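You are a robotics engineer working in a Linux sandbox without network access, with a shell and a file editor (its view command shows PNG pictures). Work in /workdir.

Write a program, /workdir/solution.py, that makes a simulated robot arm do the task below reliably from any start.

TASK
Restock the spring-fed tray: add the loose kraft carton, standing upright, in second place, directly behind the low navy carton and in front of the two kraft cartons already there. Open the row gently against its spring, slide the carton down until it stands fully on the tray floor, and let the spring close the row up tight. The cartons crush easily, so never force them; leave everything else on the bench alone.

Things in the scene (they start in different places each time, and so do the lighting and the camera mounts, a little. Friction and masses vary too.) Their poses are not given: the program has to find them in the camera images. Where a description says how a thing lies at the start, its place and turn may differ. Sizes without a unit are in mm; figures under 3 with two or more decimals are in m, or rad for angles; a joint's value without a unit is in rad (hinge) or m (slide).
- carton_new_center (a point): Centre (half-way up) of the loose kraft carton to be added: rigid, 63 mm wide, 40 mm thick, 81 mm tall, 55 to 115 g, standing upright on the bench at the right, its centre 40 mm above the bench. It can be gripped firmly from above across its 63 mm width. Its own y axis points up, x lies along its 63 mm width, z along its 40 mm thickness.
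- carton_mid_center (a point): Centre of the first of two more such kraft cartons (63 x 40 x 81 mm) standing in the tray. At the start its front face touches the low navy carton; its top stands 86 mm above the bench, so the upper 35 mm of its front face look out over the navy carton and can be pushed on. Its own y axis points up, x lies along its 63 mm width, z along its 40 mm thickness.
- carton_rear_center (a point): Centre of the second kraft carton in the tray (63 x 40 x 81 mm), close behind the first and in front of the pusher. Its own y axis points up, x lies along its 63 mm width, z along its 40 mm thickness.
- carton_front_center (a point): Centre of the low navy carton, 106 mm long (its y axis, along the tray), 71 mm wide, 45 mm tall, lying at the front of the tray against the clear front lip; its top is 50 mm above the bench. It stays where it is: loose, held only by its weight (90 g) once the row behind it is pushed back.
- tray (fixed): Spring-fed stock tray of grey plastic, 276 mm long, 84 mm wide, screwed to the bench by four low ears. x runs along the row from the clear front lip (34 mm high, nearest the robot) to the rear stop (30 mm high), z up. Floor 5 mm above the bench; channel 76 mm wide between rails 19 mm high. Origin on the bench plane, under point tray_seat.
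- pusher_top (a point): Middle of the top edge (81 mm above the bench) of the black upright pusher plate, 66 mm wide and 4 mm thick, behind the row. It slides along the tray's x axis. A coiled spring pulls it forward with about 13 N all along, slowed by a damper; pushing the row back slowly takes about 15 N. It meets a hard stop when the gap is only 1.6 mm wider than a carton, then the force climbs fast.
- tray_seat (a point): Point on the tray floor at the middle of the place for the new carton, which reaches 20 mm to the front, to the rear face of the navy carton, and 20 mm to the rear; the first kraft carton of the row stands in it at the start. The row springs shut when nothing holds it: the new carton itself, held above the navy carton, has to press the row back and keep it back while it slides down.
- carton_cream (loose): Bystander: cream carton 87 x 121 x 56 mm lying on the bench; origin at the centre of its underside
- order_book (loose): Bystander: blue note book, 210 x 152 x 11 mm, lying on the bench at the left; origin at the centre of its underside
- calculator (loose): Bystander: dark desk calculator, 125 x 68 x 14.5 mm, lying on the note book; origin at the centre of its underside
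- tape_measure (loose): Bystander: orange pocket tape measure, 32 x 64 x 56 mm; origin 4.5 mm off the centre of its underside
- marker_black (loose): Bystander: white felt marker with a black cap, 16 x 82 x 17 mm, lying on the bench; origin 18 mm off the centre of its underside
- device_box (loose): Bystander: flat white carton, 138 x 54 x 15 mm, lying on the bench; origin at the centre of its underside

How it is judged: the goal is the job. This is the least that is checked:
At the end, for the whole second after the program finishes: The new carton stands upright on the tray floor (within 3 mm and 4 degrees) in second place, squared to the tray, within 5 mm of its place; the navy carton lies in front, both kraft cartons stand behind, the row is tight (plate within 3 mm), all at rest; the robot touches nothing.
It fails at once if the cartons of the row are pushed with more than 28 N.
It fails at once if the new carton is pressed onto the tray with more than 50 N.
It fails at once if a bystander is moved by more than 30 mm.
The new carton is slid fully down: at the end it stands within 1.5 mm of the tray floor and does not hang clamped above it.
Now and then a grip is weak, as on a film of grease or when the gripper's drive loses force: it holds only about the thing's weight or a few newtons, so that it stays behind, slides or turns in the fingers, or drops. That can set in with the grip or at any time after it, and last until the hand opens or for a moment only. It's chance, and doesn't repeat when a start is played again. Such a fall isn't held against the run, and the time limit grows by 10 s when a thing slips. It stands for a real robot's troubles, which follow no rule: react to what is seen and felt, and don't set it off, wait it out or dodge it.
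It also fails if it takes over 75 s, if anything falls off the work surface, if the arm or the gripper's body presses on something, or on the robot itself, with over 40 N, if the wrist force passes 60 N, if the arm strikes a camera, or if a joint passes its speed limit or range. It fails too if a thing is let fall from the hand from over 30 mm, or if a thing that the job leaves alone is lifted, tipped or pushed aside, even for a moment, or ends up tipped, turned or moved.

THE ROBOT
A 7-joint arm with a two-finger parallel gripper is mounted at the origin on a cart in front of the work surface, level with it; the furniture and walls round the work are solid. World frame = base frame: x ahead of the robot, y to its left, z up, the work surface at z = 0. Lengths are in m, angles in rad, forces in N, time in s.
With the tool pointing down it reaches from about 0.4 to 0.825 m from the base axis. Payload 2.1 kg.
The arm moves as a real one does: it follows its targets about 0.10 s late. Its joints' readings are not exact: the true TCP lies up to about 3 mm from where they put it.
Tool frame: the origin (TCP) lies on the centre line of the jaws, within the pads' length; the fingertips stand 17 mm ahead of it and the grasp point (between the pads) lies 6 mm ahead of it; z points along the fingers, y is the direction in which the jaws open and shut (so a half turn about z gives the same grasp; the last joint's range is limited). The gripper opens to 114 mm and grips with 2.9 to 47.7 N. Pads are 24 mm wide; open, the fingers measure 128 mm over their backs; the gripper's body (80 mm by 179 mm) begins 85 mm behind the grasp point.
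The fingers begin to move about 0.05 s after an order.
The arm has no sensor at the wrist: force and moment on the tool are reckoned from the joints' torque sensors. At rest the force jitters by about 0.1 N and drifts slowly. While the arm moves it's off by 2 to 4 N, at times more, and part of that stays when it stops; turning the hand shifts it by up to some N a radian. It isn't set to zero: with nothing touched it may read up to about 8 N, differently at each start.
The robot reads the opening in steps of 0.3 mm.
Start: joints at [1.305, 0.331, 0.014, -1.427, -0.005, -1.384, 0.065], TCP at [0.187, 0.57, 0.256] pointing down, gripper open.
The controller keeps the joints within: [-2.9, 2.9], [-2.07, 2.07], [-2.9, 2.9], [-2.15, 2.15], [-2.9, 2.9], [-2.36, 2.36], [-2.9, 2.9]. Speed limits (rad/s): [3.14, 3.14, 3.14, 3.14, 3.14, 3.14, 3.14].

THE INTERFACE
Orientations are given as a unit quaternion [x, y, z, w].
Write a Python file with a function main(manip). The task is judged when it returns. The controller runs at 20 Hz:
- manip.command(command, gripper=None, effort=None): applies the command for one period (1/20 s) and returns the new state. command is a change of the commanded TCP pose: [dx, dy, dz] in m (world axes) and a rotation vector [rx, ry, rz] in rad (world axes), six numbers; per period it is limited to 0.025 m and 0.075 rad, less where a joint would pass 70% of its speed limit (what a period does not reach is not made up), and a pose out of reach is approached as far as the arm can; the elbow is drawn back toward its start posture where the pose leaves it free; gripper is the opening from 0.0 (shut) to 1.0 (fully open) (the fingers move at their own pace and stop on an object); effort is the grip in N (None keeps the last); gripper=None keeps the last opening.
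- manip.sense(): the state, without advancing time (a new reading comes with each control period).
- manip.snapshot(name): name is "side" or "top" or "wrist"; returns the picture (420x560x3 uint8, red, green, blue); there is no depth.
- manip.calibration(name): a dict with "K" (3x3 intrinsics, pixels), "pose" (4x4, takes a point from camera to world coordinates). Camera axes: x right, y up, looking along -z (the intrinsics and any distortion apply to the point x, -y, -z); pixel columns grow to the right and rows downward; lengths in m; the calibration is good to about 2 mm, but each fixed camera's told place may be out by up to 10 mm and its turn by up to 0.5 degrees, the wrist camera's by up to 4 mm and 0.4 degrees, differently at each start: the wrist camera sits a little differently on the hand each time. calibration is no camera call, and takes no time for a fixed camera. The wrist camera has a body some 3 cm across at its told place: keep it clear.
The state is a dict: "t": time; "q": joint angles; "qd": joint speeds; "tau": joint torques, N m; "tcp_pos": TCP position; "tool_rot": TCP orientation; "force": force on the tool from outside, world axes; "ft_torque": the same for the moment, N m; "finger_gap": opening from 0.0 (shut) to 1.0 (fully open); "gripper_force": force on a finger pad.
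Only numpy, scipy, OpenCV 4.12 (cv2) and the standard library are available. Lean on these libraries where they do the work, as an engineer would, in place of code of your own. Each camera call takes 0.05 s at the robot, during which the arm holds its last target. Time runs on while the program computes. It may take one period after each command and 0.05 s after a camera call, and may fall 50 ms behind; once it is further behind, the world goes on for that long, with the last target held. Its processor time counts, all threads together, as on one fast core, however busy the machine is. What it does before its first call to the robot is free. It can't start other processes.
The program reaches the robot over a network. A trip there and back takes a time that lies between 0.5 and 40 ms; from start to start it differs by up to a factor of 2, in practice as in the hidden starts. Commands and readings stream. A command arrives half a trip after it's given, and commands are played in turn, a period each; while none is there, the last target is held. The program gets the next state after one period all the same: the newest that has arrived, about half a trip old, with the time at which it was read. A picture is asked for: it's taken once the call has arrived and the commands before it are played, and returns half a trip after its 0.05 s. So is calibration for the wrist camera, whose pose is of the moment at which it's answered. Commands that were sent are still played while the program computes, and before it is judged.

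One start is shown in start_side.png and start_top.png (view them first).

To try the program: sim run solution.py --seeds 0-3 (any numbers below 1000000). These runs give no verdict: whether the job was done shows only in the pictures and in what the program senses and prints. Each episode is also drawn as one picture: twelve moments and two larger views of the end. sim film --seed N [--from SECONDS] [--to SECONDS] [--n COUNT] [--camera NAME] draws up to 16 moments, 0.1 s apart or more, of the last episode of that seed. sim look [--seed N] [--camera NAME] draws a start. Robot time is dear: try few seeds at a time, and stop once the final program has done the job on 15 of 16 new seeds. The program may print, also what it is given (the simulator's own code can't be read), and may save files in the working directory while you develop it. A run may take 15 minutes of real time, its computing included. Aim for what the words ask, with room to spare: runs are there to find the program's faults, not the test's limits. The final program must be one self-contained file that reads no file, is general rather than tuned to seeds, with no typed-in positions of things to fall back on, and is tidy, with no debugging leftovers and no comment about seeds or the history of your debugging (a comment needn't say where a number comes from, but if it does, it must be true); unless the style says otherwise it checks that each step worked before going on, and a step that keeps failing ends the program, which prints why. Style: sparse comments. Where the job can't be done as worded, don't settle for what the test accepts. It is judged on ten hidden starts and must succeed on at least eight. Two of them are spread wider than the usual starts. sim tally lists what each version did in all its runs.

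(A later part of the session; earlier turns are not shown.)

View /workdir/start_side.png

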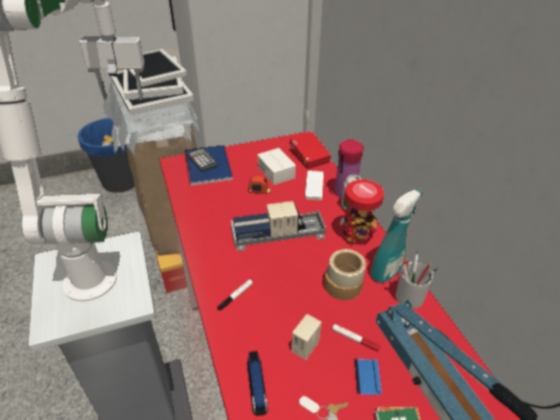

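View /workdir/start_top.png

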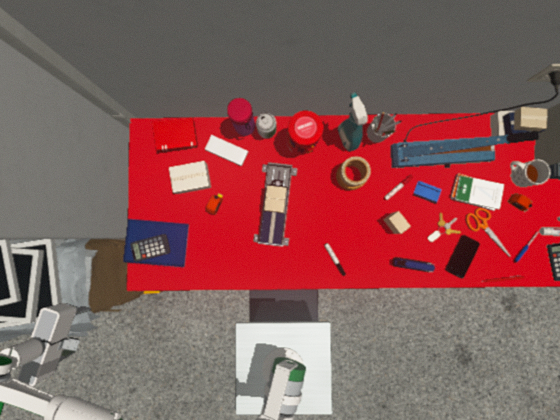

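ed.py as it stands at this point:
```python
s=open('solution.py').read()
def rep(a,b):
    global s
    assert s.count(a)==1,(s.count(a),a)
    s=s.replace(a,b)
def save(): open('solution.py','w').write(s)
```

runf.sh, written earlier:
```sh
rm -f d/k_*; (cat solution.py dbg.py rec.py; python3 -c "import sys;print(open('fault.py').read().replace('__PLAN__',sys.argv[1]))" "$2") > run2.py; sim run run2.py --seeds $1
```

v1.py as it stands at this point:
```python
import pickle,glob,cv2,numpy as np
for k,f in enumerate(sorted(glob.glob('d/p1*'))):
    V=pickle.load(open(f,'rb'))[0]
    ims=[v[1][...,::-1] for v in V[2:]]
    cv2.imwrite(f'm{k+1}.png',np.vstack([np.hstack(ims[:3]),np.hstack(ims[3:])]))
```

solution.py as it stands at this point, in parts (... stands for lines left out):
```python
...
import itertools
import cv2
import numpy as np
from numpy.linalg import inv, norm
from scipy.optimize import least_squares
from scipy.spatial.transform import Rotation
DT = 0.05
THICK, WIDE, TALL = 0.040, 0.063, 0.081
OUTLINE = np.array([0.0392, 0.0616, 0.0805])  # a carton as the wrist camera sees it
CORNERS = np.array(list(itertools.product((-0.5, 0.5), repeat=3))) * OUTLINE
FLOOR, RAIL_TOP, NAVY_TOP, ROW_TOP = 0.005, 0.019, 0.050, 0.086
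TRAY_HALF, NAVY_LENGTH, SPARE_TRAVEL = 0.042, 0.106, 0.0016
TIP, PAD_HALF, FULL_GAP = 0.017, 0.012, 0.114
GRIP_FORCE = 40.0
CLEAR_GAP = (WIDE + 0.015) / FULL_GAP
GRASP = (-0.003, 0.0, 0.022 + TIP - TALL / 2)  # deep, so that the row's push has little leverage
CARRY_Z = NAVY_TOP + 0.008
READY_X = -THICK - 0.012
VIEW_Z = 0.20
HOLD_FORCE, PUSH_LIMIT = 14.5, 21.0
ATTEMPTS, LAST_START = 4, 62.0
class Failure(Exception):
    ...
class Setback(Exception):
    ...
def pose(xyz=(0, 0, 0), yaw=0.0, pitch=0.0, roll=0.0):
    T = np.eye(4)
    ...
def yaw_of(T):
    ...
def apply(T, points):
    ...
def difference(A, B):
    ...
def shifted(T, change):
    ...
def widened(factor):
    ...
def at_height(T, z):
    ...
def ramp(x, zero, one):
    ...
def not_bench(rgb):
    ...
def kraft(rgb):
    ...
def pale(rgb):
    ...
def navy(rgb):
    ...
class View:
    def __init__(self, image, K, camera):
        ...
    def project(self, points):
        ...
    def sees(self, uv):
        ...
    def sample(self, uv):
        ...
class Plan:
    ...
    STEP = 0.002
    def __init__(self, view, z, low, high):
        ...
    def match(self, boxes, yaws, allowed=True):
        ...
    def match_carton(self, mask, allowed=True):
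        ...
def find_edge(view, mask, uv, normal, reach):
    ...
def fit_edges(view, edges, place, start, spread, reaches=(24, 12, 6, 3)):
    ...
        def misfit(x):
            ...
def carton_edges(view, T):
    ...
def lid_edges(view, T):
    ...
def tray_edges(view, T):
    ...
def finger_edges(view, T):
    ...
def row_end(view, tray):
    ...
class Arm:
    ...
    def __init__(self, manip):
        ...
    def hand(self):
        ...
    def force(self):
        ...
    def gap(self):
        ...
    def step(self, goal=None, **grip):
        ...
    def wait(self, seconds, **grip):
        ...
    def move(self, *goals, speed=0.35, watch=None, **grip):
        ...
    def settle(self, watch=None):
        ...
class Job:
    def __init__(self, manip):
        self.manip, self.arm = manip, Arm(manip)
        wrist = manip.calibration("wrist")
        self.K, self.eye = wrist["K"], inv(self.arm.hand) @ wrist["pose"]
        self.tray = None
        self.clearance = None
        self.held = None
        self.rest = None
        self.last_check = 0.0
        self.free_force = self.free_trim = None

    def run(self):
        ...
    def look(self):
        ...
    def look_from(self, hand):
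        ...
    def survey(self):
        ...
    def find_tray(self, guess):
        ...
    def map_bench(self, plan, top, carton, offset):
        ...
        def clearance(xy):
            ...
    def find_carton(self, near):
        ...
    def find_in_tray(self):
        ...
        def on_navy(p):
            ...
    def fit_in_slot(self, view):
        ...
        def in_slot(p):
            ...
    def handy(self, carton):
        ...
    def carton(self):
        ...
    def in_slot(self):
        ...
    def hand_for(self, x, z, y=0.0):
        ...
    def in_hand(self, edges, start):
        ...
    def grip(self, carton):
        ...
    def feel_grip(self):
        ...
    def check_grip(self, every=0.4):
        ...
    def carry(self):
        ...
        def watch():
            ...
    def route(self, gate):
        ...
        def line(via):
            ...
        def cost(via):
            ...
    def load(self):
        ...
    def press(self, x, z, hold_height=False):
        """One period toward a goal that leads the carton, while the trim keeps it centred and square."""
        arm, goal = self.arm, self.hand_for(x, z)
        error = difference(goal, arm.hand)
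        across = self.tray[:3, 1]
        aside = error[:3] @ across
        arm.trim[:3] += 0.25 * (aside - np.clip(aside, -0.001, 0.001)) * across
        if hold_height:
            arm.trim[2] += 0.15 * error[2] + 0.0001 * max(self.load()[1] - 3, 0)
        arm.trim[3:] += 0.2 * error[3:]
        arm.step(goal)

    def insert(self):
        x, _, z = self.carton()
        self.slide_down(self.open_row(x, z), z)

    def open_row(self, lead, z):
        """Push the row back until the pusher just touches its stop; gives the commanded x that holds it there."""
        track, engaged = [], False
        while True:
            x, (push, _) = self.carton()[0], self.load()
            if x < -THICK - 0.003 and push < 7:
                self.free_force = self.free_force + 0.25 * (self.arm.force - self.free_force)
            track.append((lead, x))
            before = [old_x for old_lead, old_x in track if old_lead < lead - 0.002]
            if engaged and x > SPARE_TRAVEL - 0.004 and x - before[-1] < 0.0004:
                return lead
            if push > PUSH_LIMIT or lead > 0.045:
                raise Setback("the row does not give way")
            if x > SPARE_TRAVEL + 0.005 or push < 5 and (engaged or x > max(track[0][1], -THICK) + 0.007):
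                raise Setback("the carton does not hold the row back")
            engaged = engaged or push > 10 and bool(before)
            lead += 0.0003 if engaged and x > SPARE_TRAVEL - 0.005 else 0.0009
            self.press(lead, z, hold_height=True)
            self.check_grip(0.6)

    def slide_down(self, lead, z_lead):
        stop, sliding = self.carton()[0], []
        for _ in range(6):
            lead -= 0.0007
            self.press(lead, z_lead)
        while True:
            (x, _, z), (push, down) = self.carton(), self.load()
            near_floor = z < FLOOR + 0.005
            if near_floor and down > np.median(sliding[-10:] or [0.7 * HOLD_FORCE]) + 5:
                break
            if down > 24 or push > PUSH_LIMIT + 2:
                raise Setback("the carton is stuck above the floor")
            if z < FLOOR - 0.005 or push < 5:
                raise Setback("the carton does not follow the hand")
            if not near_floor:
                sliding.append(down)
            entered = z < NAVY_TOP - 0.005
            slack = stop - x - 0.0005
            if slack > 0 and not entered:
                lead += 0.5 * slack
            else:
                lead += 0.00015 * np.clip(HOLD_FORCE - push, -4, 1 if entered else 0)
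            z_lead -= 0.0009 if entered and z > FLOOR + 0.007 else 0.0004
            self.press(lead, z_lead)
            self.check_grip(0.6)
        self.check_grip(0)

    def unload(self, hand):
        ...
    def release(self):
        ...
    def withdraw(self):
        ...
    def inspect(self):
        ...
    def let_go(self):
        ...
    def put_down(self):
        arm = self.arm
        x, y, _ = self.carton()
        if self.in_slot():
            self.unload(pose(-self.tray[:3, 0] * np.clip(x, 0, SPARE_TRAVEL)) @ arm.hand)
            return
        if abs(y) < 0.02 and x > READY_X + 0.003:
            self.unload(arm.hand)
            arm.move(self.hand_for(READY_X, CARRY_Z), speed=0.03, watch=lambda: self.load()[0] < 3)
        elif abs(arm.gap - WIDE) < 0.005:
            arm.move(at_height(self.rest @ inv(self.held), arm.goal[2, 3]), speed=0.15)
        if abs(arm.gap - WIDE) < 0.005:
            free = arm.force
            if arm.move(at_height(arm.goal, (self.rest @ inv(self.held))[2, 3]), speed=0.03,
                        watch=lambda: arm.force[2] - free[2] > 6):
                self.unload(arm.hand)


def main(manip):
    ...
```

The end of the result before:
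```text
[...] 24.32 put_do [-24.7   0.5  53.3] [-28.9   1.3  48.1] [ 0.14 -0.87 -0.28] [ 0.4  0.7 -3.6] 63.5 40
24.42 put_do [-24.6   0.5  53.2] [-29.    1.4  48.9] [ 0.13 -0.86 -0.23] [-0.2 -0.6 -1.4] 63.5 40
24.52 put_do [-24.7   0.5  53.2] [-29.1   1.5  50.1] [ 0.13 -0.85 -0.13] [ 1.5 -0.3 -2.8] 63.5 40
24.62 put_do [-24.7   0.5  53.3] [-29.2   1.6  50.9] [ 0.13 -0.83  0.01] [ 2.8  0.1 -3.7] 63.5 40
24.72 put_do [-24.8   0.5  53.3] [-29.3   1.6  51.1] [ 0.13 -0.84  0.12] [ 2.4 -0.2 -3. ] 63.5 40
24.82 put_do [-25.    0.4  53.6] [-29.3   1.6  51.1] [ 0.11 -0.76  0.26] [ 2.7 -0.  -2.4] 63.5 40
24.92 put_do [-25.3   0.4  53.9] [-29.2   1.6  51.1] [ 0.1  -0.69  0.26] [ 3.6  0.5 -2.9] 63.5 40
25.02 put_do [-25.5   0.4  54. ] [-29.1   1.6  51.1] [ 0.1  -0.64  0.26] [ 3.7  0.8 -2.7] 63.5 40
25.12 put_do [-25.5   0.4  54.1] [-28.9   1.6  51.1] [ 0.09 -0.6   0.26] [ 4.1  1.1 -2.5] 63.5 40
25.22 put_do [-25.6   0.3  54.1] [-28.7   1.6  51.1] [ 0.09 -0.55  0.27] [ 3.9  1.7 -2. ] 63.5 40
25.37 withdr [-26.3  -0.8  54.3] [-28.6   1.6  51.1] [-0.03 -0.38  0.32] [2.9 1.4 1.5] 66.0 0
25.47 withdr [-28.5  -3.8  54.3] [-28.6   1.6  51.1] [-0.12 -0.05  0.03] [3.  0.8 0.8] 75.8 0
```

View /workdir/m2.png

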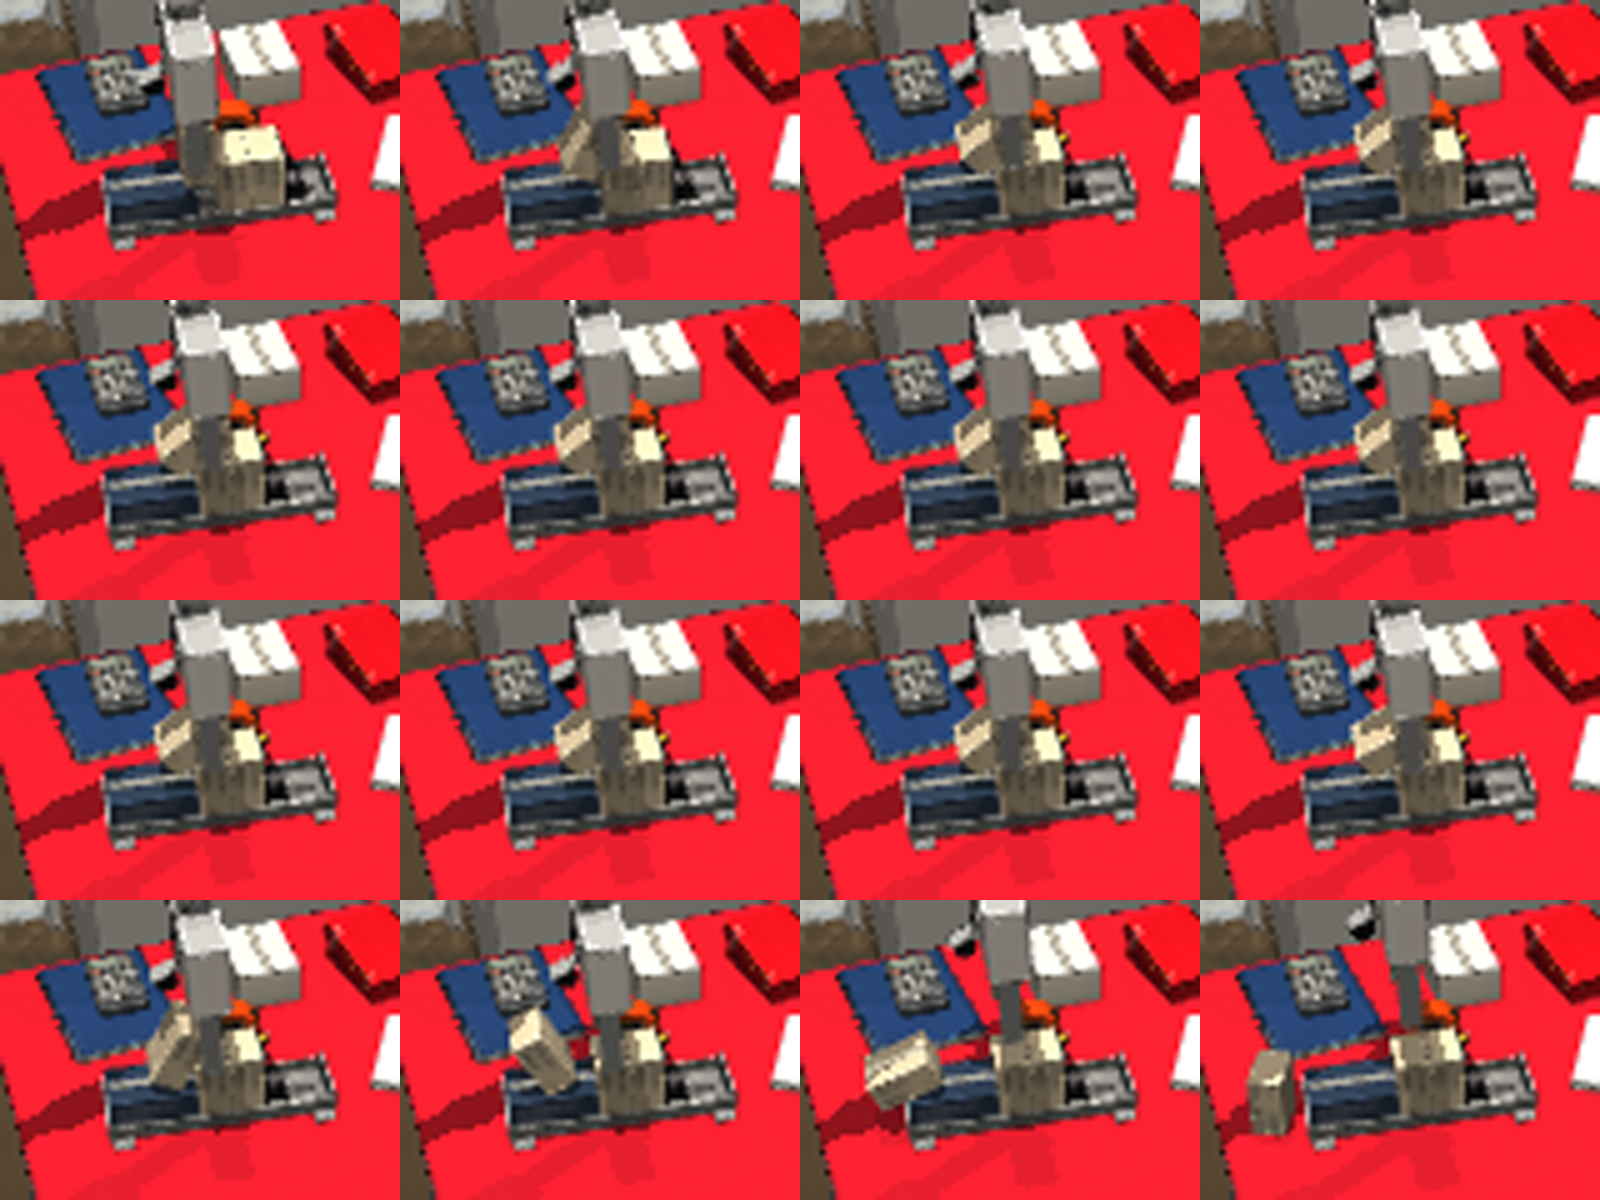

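```bash
cd /workdir; python3 - <<'E'
from ed import *
rep('''        arm.step(goal)

    def insert''','''        arm.step(goal)
        if self.holding_row and self.load()[0] < 6:
            raise Setback("the carton no longer holds the row back")
        self.holding_row = self.holding_row or self.load()[0] > 11
        self.check_grip(0.6)

    def insert''')
rep('''        x, _, z = self.carton()
        self.slide_down''','''        x, _, z = self.carton()
        self.holding_row = False
        self.slide_down''')
rep("        track, engaged = [], False\n","        track = []\n")
rep('''            if engaged and x > SPARE_TRAVEL - 0.004 and x - before[-1] < 0.0004:''','''            near_stop = self.holding_row and x > SPARE_TRAVEL - 0.005
            if near_stop and before and x - before[-1] < 0.0004:''')
rep('''            if x > SPARE_TRAVEL + 0.005 or push < 5 and (engaged or x > max(track[0][1], -THICK) + 0.007):
                raise Setback("the carton does not hold the row back")
            engaged = engaged or push > 10 and bool(before)
            lead += 0.0003 if engaged and x > SPARE_TRAVEL - 0.005 else 0.0009
            self.press(lead, z, hold_height=True)
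            self.check_grip(0.6)
''','''            if x > SPARE_TRAVEL + 0.005 or push < 6 and x > max(track[0][1], -THICK) + 0.005:
                raise Setback("the carton does not move the row")
            lead += 0.0003 if near_stop else 0.0009
            self.press(lead, z, hold_height=True)
''')
rep("if z < FLOOR - 0.005 or push < 5:","if z < FLOOR - 0.005:")
rep('''            self.press(lead, z_lead)
            self.check_grip(0.6)
''','''            self.press(lead, z_lead)
''')
rep("        self.last_check = 0.0\n","        self.last_check = 0.0\n        self.holding_row = False\n")
rep('''        if abs(y) < 0.02 and x > READY_X + 0.003:
            self.unload(arm.hand)
''','''        if abs(y) < 0.02 and x > -THICK + 0.003 and (self.load()[0] < 8 or arm.state["gripper_force"] < GRIP_FORCE / 2):
            # Held on to, the carton would be levered over by the closing row; let go, it is shoved back upright.
            arm.goal, arm.trim = arm.hand, self.free_trim.copy()
            arm.wait(0.4, gripper=CLEAR_GAP)
            return
        if abs(y) < 0.02 and x > READY_X + 0.003:
            self.unload(arm.hand)
''')
save()
E
cat >> fault.py <<'E'
_g=Job.grip
def _grip(s,c):
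    if FS['done'] and 'stop' in _case: print('found',inv(s.tray)[:3]@c[:,3],np.degrees(yaw_of(inv(s.tray)@c))); raise Failure('test over')
    return _g(s,c)
Job.grip=_grip
E
bash runf.sh 4 "[('open_row','x>-.015','weak','stop')]";  bash runf.sh 6 "[('open_row','x>-.001','weak','stop')]"; bash runf.sh 7 "[('open_row','x>-.032','weak','stop')]"
```

```text
seed 4: ran (21.33 s, 0.23 s of it while the program computed)
  peaks (forces smoothed over 0.04 s; joint_speed as a share of its limit): {'wrist_N': 14.7, 'joint_speed': 0.31}
  printed:
    CASE ('open_row', 'x>-.015', 'weak', 'stop')
    3.0 finger_edges [ 0.0002 -0.0003 -0.0009] 0.93
    3.0 tray_edges [ 0.4999  0.0441 -0.2394  0.9941] 0.97
    row_end 0.06
    4.7 carton_edges [ 0.5674 -0.1773  0.0405 -1.1623] 1.0
    8.8 carton_edges [ 0.0024  0.0004 -0.0011  0.0017  0.0006] 0.83
    fault at 17.2083 -0.014616296271471898 -0.0010687844592517388 0.05800176993248884
    17.3 s: the carton no longer holds the row back
    row_end 0.0595
    20.0 lid_edges [-0.0425  0.0014  0.0021] 1.0
    20.0 lid_edges [-0.0425  0.0014  0.002 ] 1.0
    20.0 lid_edges [-0.0703  0.0015 -0.0067] 0.15
    20.0 lid_edges [-0.085  0.     0.   ] 0.0
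    20.0 lid_edges [-0.1  0.   0. ] 0.0
    20.0 lid_edges [-0.115  0.     0.   ] 0.0
    found [-0.0425  0.0014  0.0905] 0.1175030595113168
    stopped: test over
    /workdir/d/r_179921672505.pkl
    [(3.0, 'find_carton'), (4.7, 'grip'), (8.8, 'carry'), (13.9, 'open_row'), (17.3, 'let_go'), (17.3, 'put_down'), (17.7, 'withdraw'), (19.0, 'find_carton')]
seed 4 drawn, picture: /workdir/pics/film_16_4.png
1 run
seed 6: ran (22.47 s, 0.26 s of it while the program computed)
  peaks (forces smoothed over 0.04 s; joint_speed as a share of its limit): {'wrist_N': 14.91, 'joint_speed': 0.36}
  printed:
    CASE ('open_row', 'x>-.001', 'weak', 'stop')
    3.1 finger_edges [-0.0007 -0.0014  0.0051] 0.94
    3.1 tray_edges [ 0.5014 -0.0033 -0.0646  0.9895] 0.95
    row_end 0.0595
    5.0 carton_edges [ 0.4895 -0.3548  0.0404 -0.2348] 1.0
    8.9 carton_edges [ 0.0025  0.0005  0.001  -0.0004 -0.0028] 0.99
    fault at 18.375 -0.0003338276112758005 -0.0008234596473046552 0.05831401995313066
    18.4 s: the carton no longer holds the row back
    row_end 0.0595
    21.2 lid_edges [-0.041  -0.0004  0.007 ] 0.92
    21.2 lid_edges [-0.041  -0.0004  0.007 ] 0.92
    21.2 lid_edges [-0.0702 -0.0006  0.0058] 0.12
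    21.2 lid_edges [-0.085  0.     0.   ] 0.0
    21.2 lid_edges [-0.1  0.   0. ] 0.0
    21.2 lid_edges [-0.115  0.     0.   ] 0.0
    found [-0.041  -0.0004  0.0905] 0.4006683771341248
    stopped: test over
    /workdir/d/r_179921677485.pkl
    [(3.1, 'find_carton'), (5.0, 'grip'), (8.9, 'carry'), (14.1, 'open_row'), (18.4, 'let_go'), (18.4, 'put_down'), (18.8, 'withdraw'), (20.2, 'find_carton')]
seed 6 drawn, picture: /workdir/pics/film_17_6.png
1 run
seed 7: ran (20.72 s, 0.25 s of it while the program computed)
  peaks (forces smoothed over 0.04 s; joint_speed as a share of its limit): {'wrist_N': 14.21, 'joint_speed': 0.54}
  printed:
    CASE ('open_row', 'x>-.032', 'weak', 'stop')
    3.0 finger_edges [-0.0007  0.0007  0.0031] 0.95
    3.0 tray_edges [ 0.4988  0.0549 -0.1523  0.9918] 0.95
    row_end 0.06
    4.9 carton_edges [ 0.5406 -0.2269  0.0399  0.9032] 0.98
    8.8 carton_edges [ 0.0035  0.0007 -0.0003  0.0015  0.0051] 1.0
    fault at 16.4917 -0.03160591940207589 -0.0012896711846917051 0.05710456388467032
    16.6 s: the carton no longer holds the row back
    row_end 0.0595
    19.4 lid_edges [-0.0459  0.0001 -0.0724] 0.88
    19.4 lid_edges [-0.0459  0.0001 -0.0727] 0.92
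    19.4 lid_edges [-0.07    0.0012 -0.0148] 0.19
    19.4 lid_edges [-0.085   0.0016  0.0109] 0.01
    19.4 lid_edges [-0.1  0.   0. ] 0.0
    19.4 lid_edges [-0.115  0.     0.   ] 0.0
    found [-0.0459  0.0001  0.0905] -4.16461136408356
    stopped: test over
    /workdir/d/r_179921682354.pkl
    [(3.0, 'find_carton'), (4.9, 'grip'), (8.8, 'carry'), (14.2, 'open_row'), (16.6, 'let_go'), (16.6, 'put_down'), (17.0, 'withdraw'), (18.4, 'find_carton')]
seed 7 drawn, picture: /workdir/pics/film_18_7.png
1 run
```

```bash
cd /workdir; for s in $(seq 100 159); do f=$(sim look --seed $s --camera top | awk '{print $2}'); cp $f d/top_$s.png; done; cat > v7.py <<'E'
import pickle,glob
from solution import *
c=pickle.load(open(glob.glob('d/p0*')[0],'rb'))['top'][1]
T=[]
for s in range(100,160):
    im=cv2.imread(f'd/top_{s}.png')[...,::-1].copy()
    top=View(im,c['K'],c['pose']); reach=(0.28,-0.60),(0.76,0.36)
    plan=Plan(top,ROW_TOP,*reach)
    sc,row=plan.match([(pale(plan.rgb), THICK / 2, THICK, WIDE / 2, 1),(navy(plan.rgb), -(THICK + NAVY_LENGTH) / 2, 0.05, 0.034, 0)],np.radians(np.arange(-45, 46, 5)))
    rough=pose((*row[:2],0),row[2]); ok=apply(inv(rough), plan.points)[..., 1] < -0.08
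    s2,spot=plan.match_carton(pale(plan.rgb),ok)
    s3,sp3=plan.match_carton(pale(plan.rgb),ok&(norm(plan.points[...,:2]-spot[:2],axis=-1)>.05))
    print(s,'%.2f'%sc,np.round(row,3),'%.2f'%s2,np.round(spot,3),'next %.2f'%s3,np.round(apply(inv(rough),[*spot[:2],0])[:2],3))
    p=np.uint8(np.clip(plan.rgb,0,255))[...,::-1].copy()
    for q in (row,spot): cv2.circle(p,tuple(np.int32((q[:2]-reach[0])/.002)[::-1]),3,(0,200,0),-1)
    p=p[::-1,::-1][20:220,40:450].copy(); cv2.putText(p,str(s),(0,15),0,.5,(255,255,0),1); T.append(p)
for k in range(2): cv2.imwrite(f'm{k+1}.png',np.vstack([np.hstack(T[i:i+5]) for i in range(30*k,30*k+30,5)]))
E
python3 v7.py
```

View /workdir/m1.png

View /workdir/m2.png

```text
100 0.87 [ 0.5    0.094 -0.262] 0.85 [ 0.488 -0.28  -0.916] next 0.61 [ 0.085 -0.364]
101 1.38 [0.5   0.052 0.   ] 0.87 [ 0.43  -0.4   -0.393] next 0.56 [-0.07  -0.452]
102 1.40 [ 0.45   0.024 -0.087] 0.84 [ 0.492 -0.446  0.131] next 0.38 [ 0.083 -0.465]
103 1.47 [0.44  0.124 0.262] 0.83 [ 0.466 -0.388 -0.785] next 0.52 [-0.107 -0.501]
104 1.33 [ 0.484  0.028 -0.175] 0.77 [ 0.442 -0.394 -0.785] next 0.41 [ 0.032 -0.423]
105 1.39 [0.48  0.074 0.087] 0.84 [ 0.48  -0.402 -0.654] next 0.38 [-0.041 -0.474]
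106 1.40 [0.456 0.102 0.   ] 0.80 [ 0.42  -0.192 -1.178] next 0.51 [-0.036 -0.294]
107 1.41 [ 0.502 -0.042  0.175] 0.84 [ 0.426 -0.4    1.178] next 0.36 [-0.137 -0.339]
108 1.53 [ 0.532 -0.002 -0.087] 0.85 [ 0.466 -0.432 -0.131] next 0.37 [-0.028 -0.434]
109 1.39 [0.472 0.056 0.262] 0.84 [ 0.496 -0.204  0.131] next 0.42 [-0.044 -0.257]
110 1.52 [0.464 0.046 0.   ] 0.74 [ 0.362 -0.232  1.309] next 0.36 [-0.102 -0.278]
111 1.51 [ 0.436 -0.09   0.087] 0.82 [ 0.41  -0.322  1.309] next 0.37 [-0.046 -0.229]
112 1.55 [ 0.466  0.134 -0.262] 0.80 [ 0.45  -0.382 -1.178] next 0.37 [ 0.118 -0.503]
113 1.35 [0.46  0.054 0.   ] 0.88 [ 0.544 -0.146  0.393] next 0.49 [ 0.084 -0.2  ]
114 1.39 [ 0.512 -0.04   0.087] 0.79 [ 0.506 -0.358 -0.131] next 0.38 [-0.034 -0.316]
115 1.38 [ 0.48  -0.036  0.175] 0.86 [ 0.454 -0.22   1.309] next 0.39 [-0.058 -0.177]
116 1.26 [0.448 0.07  0.262] 0.83 [ 0.486 -0.39  -1.047] next 0.53 [-0.082 -0.454]
117 1.45 [ 0.478 -0.026 -0.087] 0.85 [ 0.49  -0.308 -0.131] next 0.38 [ 0.037 -0.28 ]
118 1.58 [ 0.504  0.048 -0.175] 0.86 [ 0.466 -0.22  -1.309] next 0.50 [ 0.009 -0.271]
119 1.39 [ 0.51   0.026 -0.175] 0.83 [ 0.454 -0.292 -0.393] next 0.57 [ 0.    -0.323]
120 1.27 [0.496 0.02  0.087] 0.85 [ 0.432 -0.394 -1.178] next 0.64 [-0.1   -0.407]
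121 1.44 [0.462 0.106 0.087] 0.81 [ 0.436 -0.306  1.44 ] next 0.72 [-0.062 -0.408]
122 0.85 [ 0.526  0.03  -0.175] 0.83 [ 0.492 -0.29  -1.571] next 0.49 [ 0.022 -0.321]
123 1.47 [0.518 0.068 0.175] 0.71 [ 0.448 -0.426 -0.262] next 0.39 [-0.155 -0.474]
124 1.31 [0.442 0.07  0.175] 0.81 [ 0.414 -0.416 -1.309] next 0.55 [-0.112 -0.474]
125 0.94 [0.458 0.3   0.   ] 0.85 [ 0.41  -0.264  1.44 ] next 0.60 [-0.048 -0.564]
126 1.47 [0.456 0.098 0.349] 0.82 [ 0.46  -0.33  -1.178] next 0.51 [-0.143 -0.404]
127 1.40 [0.472 0.002 0.262] 0.83 [ 0.498 -0.296 -1.44 ] next 0.35 [-0.052 -0.295]
128 1.41 [0.482 0.048 0.087] 0.83 [ 0.456 -0.37   1.309] next 0.40 [-0.062 -0.414]
129 1.55 [ 0.414 -0.108  0.175] 0.85 [ 0.422 -0.37   0.654] next 0.36 [-0.038 -0.259]
130 1.53 [ 0.484 -0.032 -0.087] 0.88 [ 0.426 -0.338  0.131] next 0.66 [-0.031 -0.31 ]
131 1.53 [0.438 0.174 0.087] 0.86 [ 0.406 -0.302 -0.785] next 0.58 [-0.073 -0.471]
132 1.53 [0.474 0.008 0.175] 0.80 [ 0.512 -0.294 -1.047] next 0.59 [-0.015 -0.304]
133 1.31 [0.498 0.04  0.087] 0.83 [ 0.5   -0.328  0.131] next 0.36 [-0.03  -0.367]
134 1.41 [0.526 0.024 0.175] 0.85 [ 0.464 -0.222  0.916] next 0.41 [-0.104 -0.231]
135 1.29 [0.482 0.118 0.262] 0.75 [ 0.492 -0.298 -1.309] next 0.38 [-0.098 -0.404]
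136 0.91 [0.46  0.322 0.   ] 0.87 [ 0.42  -0.374 -0.916] next 0.59 [-0.04  -0.696]
137 1.48 [ 0.486 -0.102  0.087] 0.88 [ 0.514 -0.248  0.131] next 0.36 [ 0.015 -0.148]
138 0.85 [ 0.716 -0.342  0.698] 0.21 [ 0.546 -0.59   1.309] next 0.09 [-0.29  -0.081]
139 1.44 [ 0.446  0.012 -0.262] 0.86 [ 0.412 -0.164 -1.047] next 0.38 [ 0.013 -0.179]
140 1.56 [ 0.486  0.09  -0.175] 0.79 [ 0.39  -0.276 -0.916] next 0.49 [-0.031 -0.377]
141 1.46 [ 0.47   0.184 -0.175] 0.80 [ 0.406 -0.25  -1.571] next 0.56 [ 0.012 -0.439]
142 1.26 [ 0.454 -0.03   0.   ] 0.86 [ 0.428 -0.184  0.654] next 0.53 [-0.026 -0.154]
143 1.42 [0.498 0.168 0.087] 0.83 [ 0.482 -0.412 -0.393] next 0.35 [-0.066 -0.576]
144 1.36 [ 0.466  0.16  -0.087] 0.86 [ 0.424 -0.356  0.131] next 0.53 [ 0.003 -0.518]
145 1.52 [ 0.488  0.134 -0.175] 0.87 [ 0.466 -0.412 -1.178] next 0.53 [ 0.073 -0.542]
146 1.35 [ 0.47   0.046 -0.087] 0.87 [ 0.454 -0.17  -0.131] next 0.48 [ 0.003 -0.217]
147 1.47 [0.454 0.022 0.   ] 0.86 [ 0.392 -0.256 -1.178] next 0.60 [-0.062 -0.278]
148 1.37 [ 0.49   0.122 -0.262] 0.85 [ 0.472 -0.41   0.262] next 0.39 [ 0.12  -0.519]
149 1.37 [ 0.408 -0.08   0.087] 0.87 [ 0.436 -0.194  0.654] next 0.38 [ 0.018 -0.116]
150 1.48 [ 0.45   0.006 -0.087] 0.84 [ 0.47  -0.39   0.654] next 0.37 [ 0.054 -0.393]
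151 1.31 [0.47  0.09  0.087] 0.84 [ 0.432 -0.206  0.262] next 0.51 [-0.064 -0.292]
152 1.32 [0.44 0.06 0.  ] 0.86 [ 0.496 -0.172 -0.785] next 0.39 [ 0.056 -0.232]
153 1.47 [0.472 0.018 0.175] 0.86 [ 0.4   -0.34  -0.654] next 0.50 [-0.133 -0.34 ]
154 1.34 [ 0.496  0.172 -0.175] 0.80 [ 0.446 -0.398 -1.309] next 0.50 [ 0.05 -0.57]
155 1.55 [0.48  0.096 0.087] 0.87 [ 0.498 -0.206  1.44 ] next 0.34 [-0.008 -0.302]
156 1.49 [ 0.476  0.07  -0.262] 0.70 [ 0.448 -0.374  1.047] next 0.36 [ 0.088 -0.436]
157 1.53 [ 0.442  0.144 -0.175] 0.87 [ 0.484 -0.15   0.393] next 0.53 [ 0.092 -0.282]
158 0.93 [0.492 0.064 0.   ] 0.86 [ 0.398 -0.164  1.178] next 0.52 [-0.094 -0.228]
159 1.37 [ 0.442  0.132 -0.087] 0.87 [ 0.442 -0.37   0.393] next 0.46 [ 0.044 -0.5  ]
```

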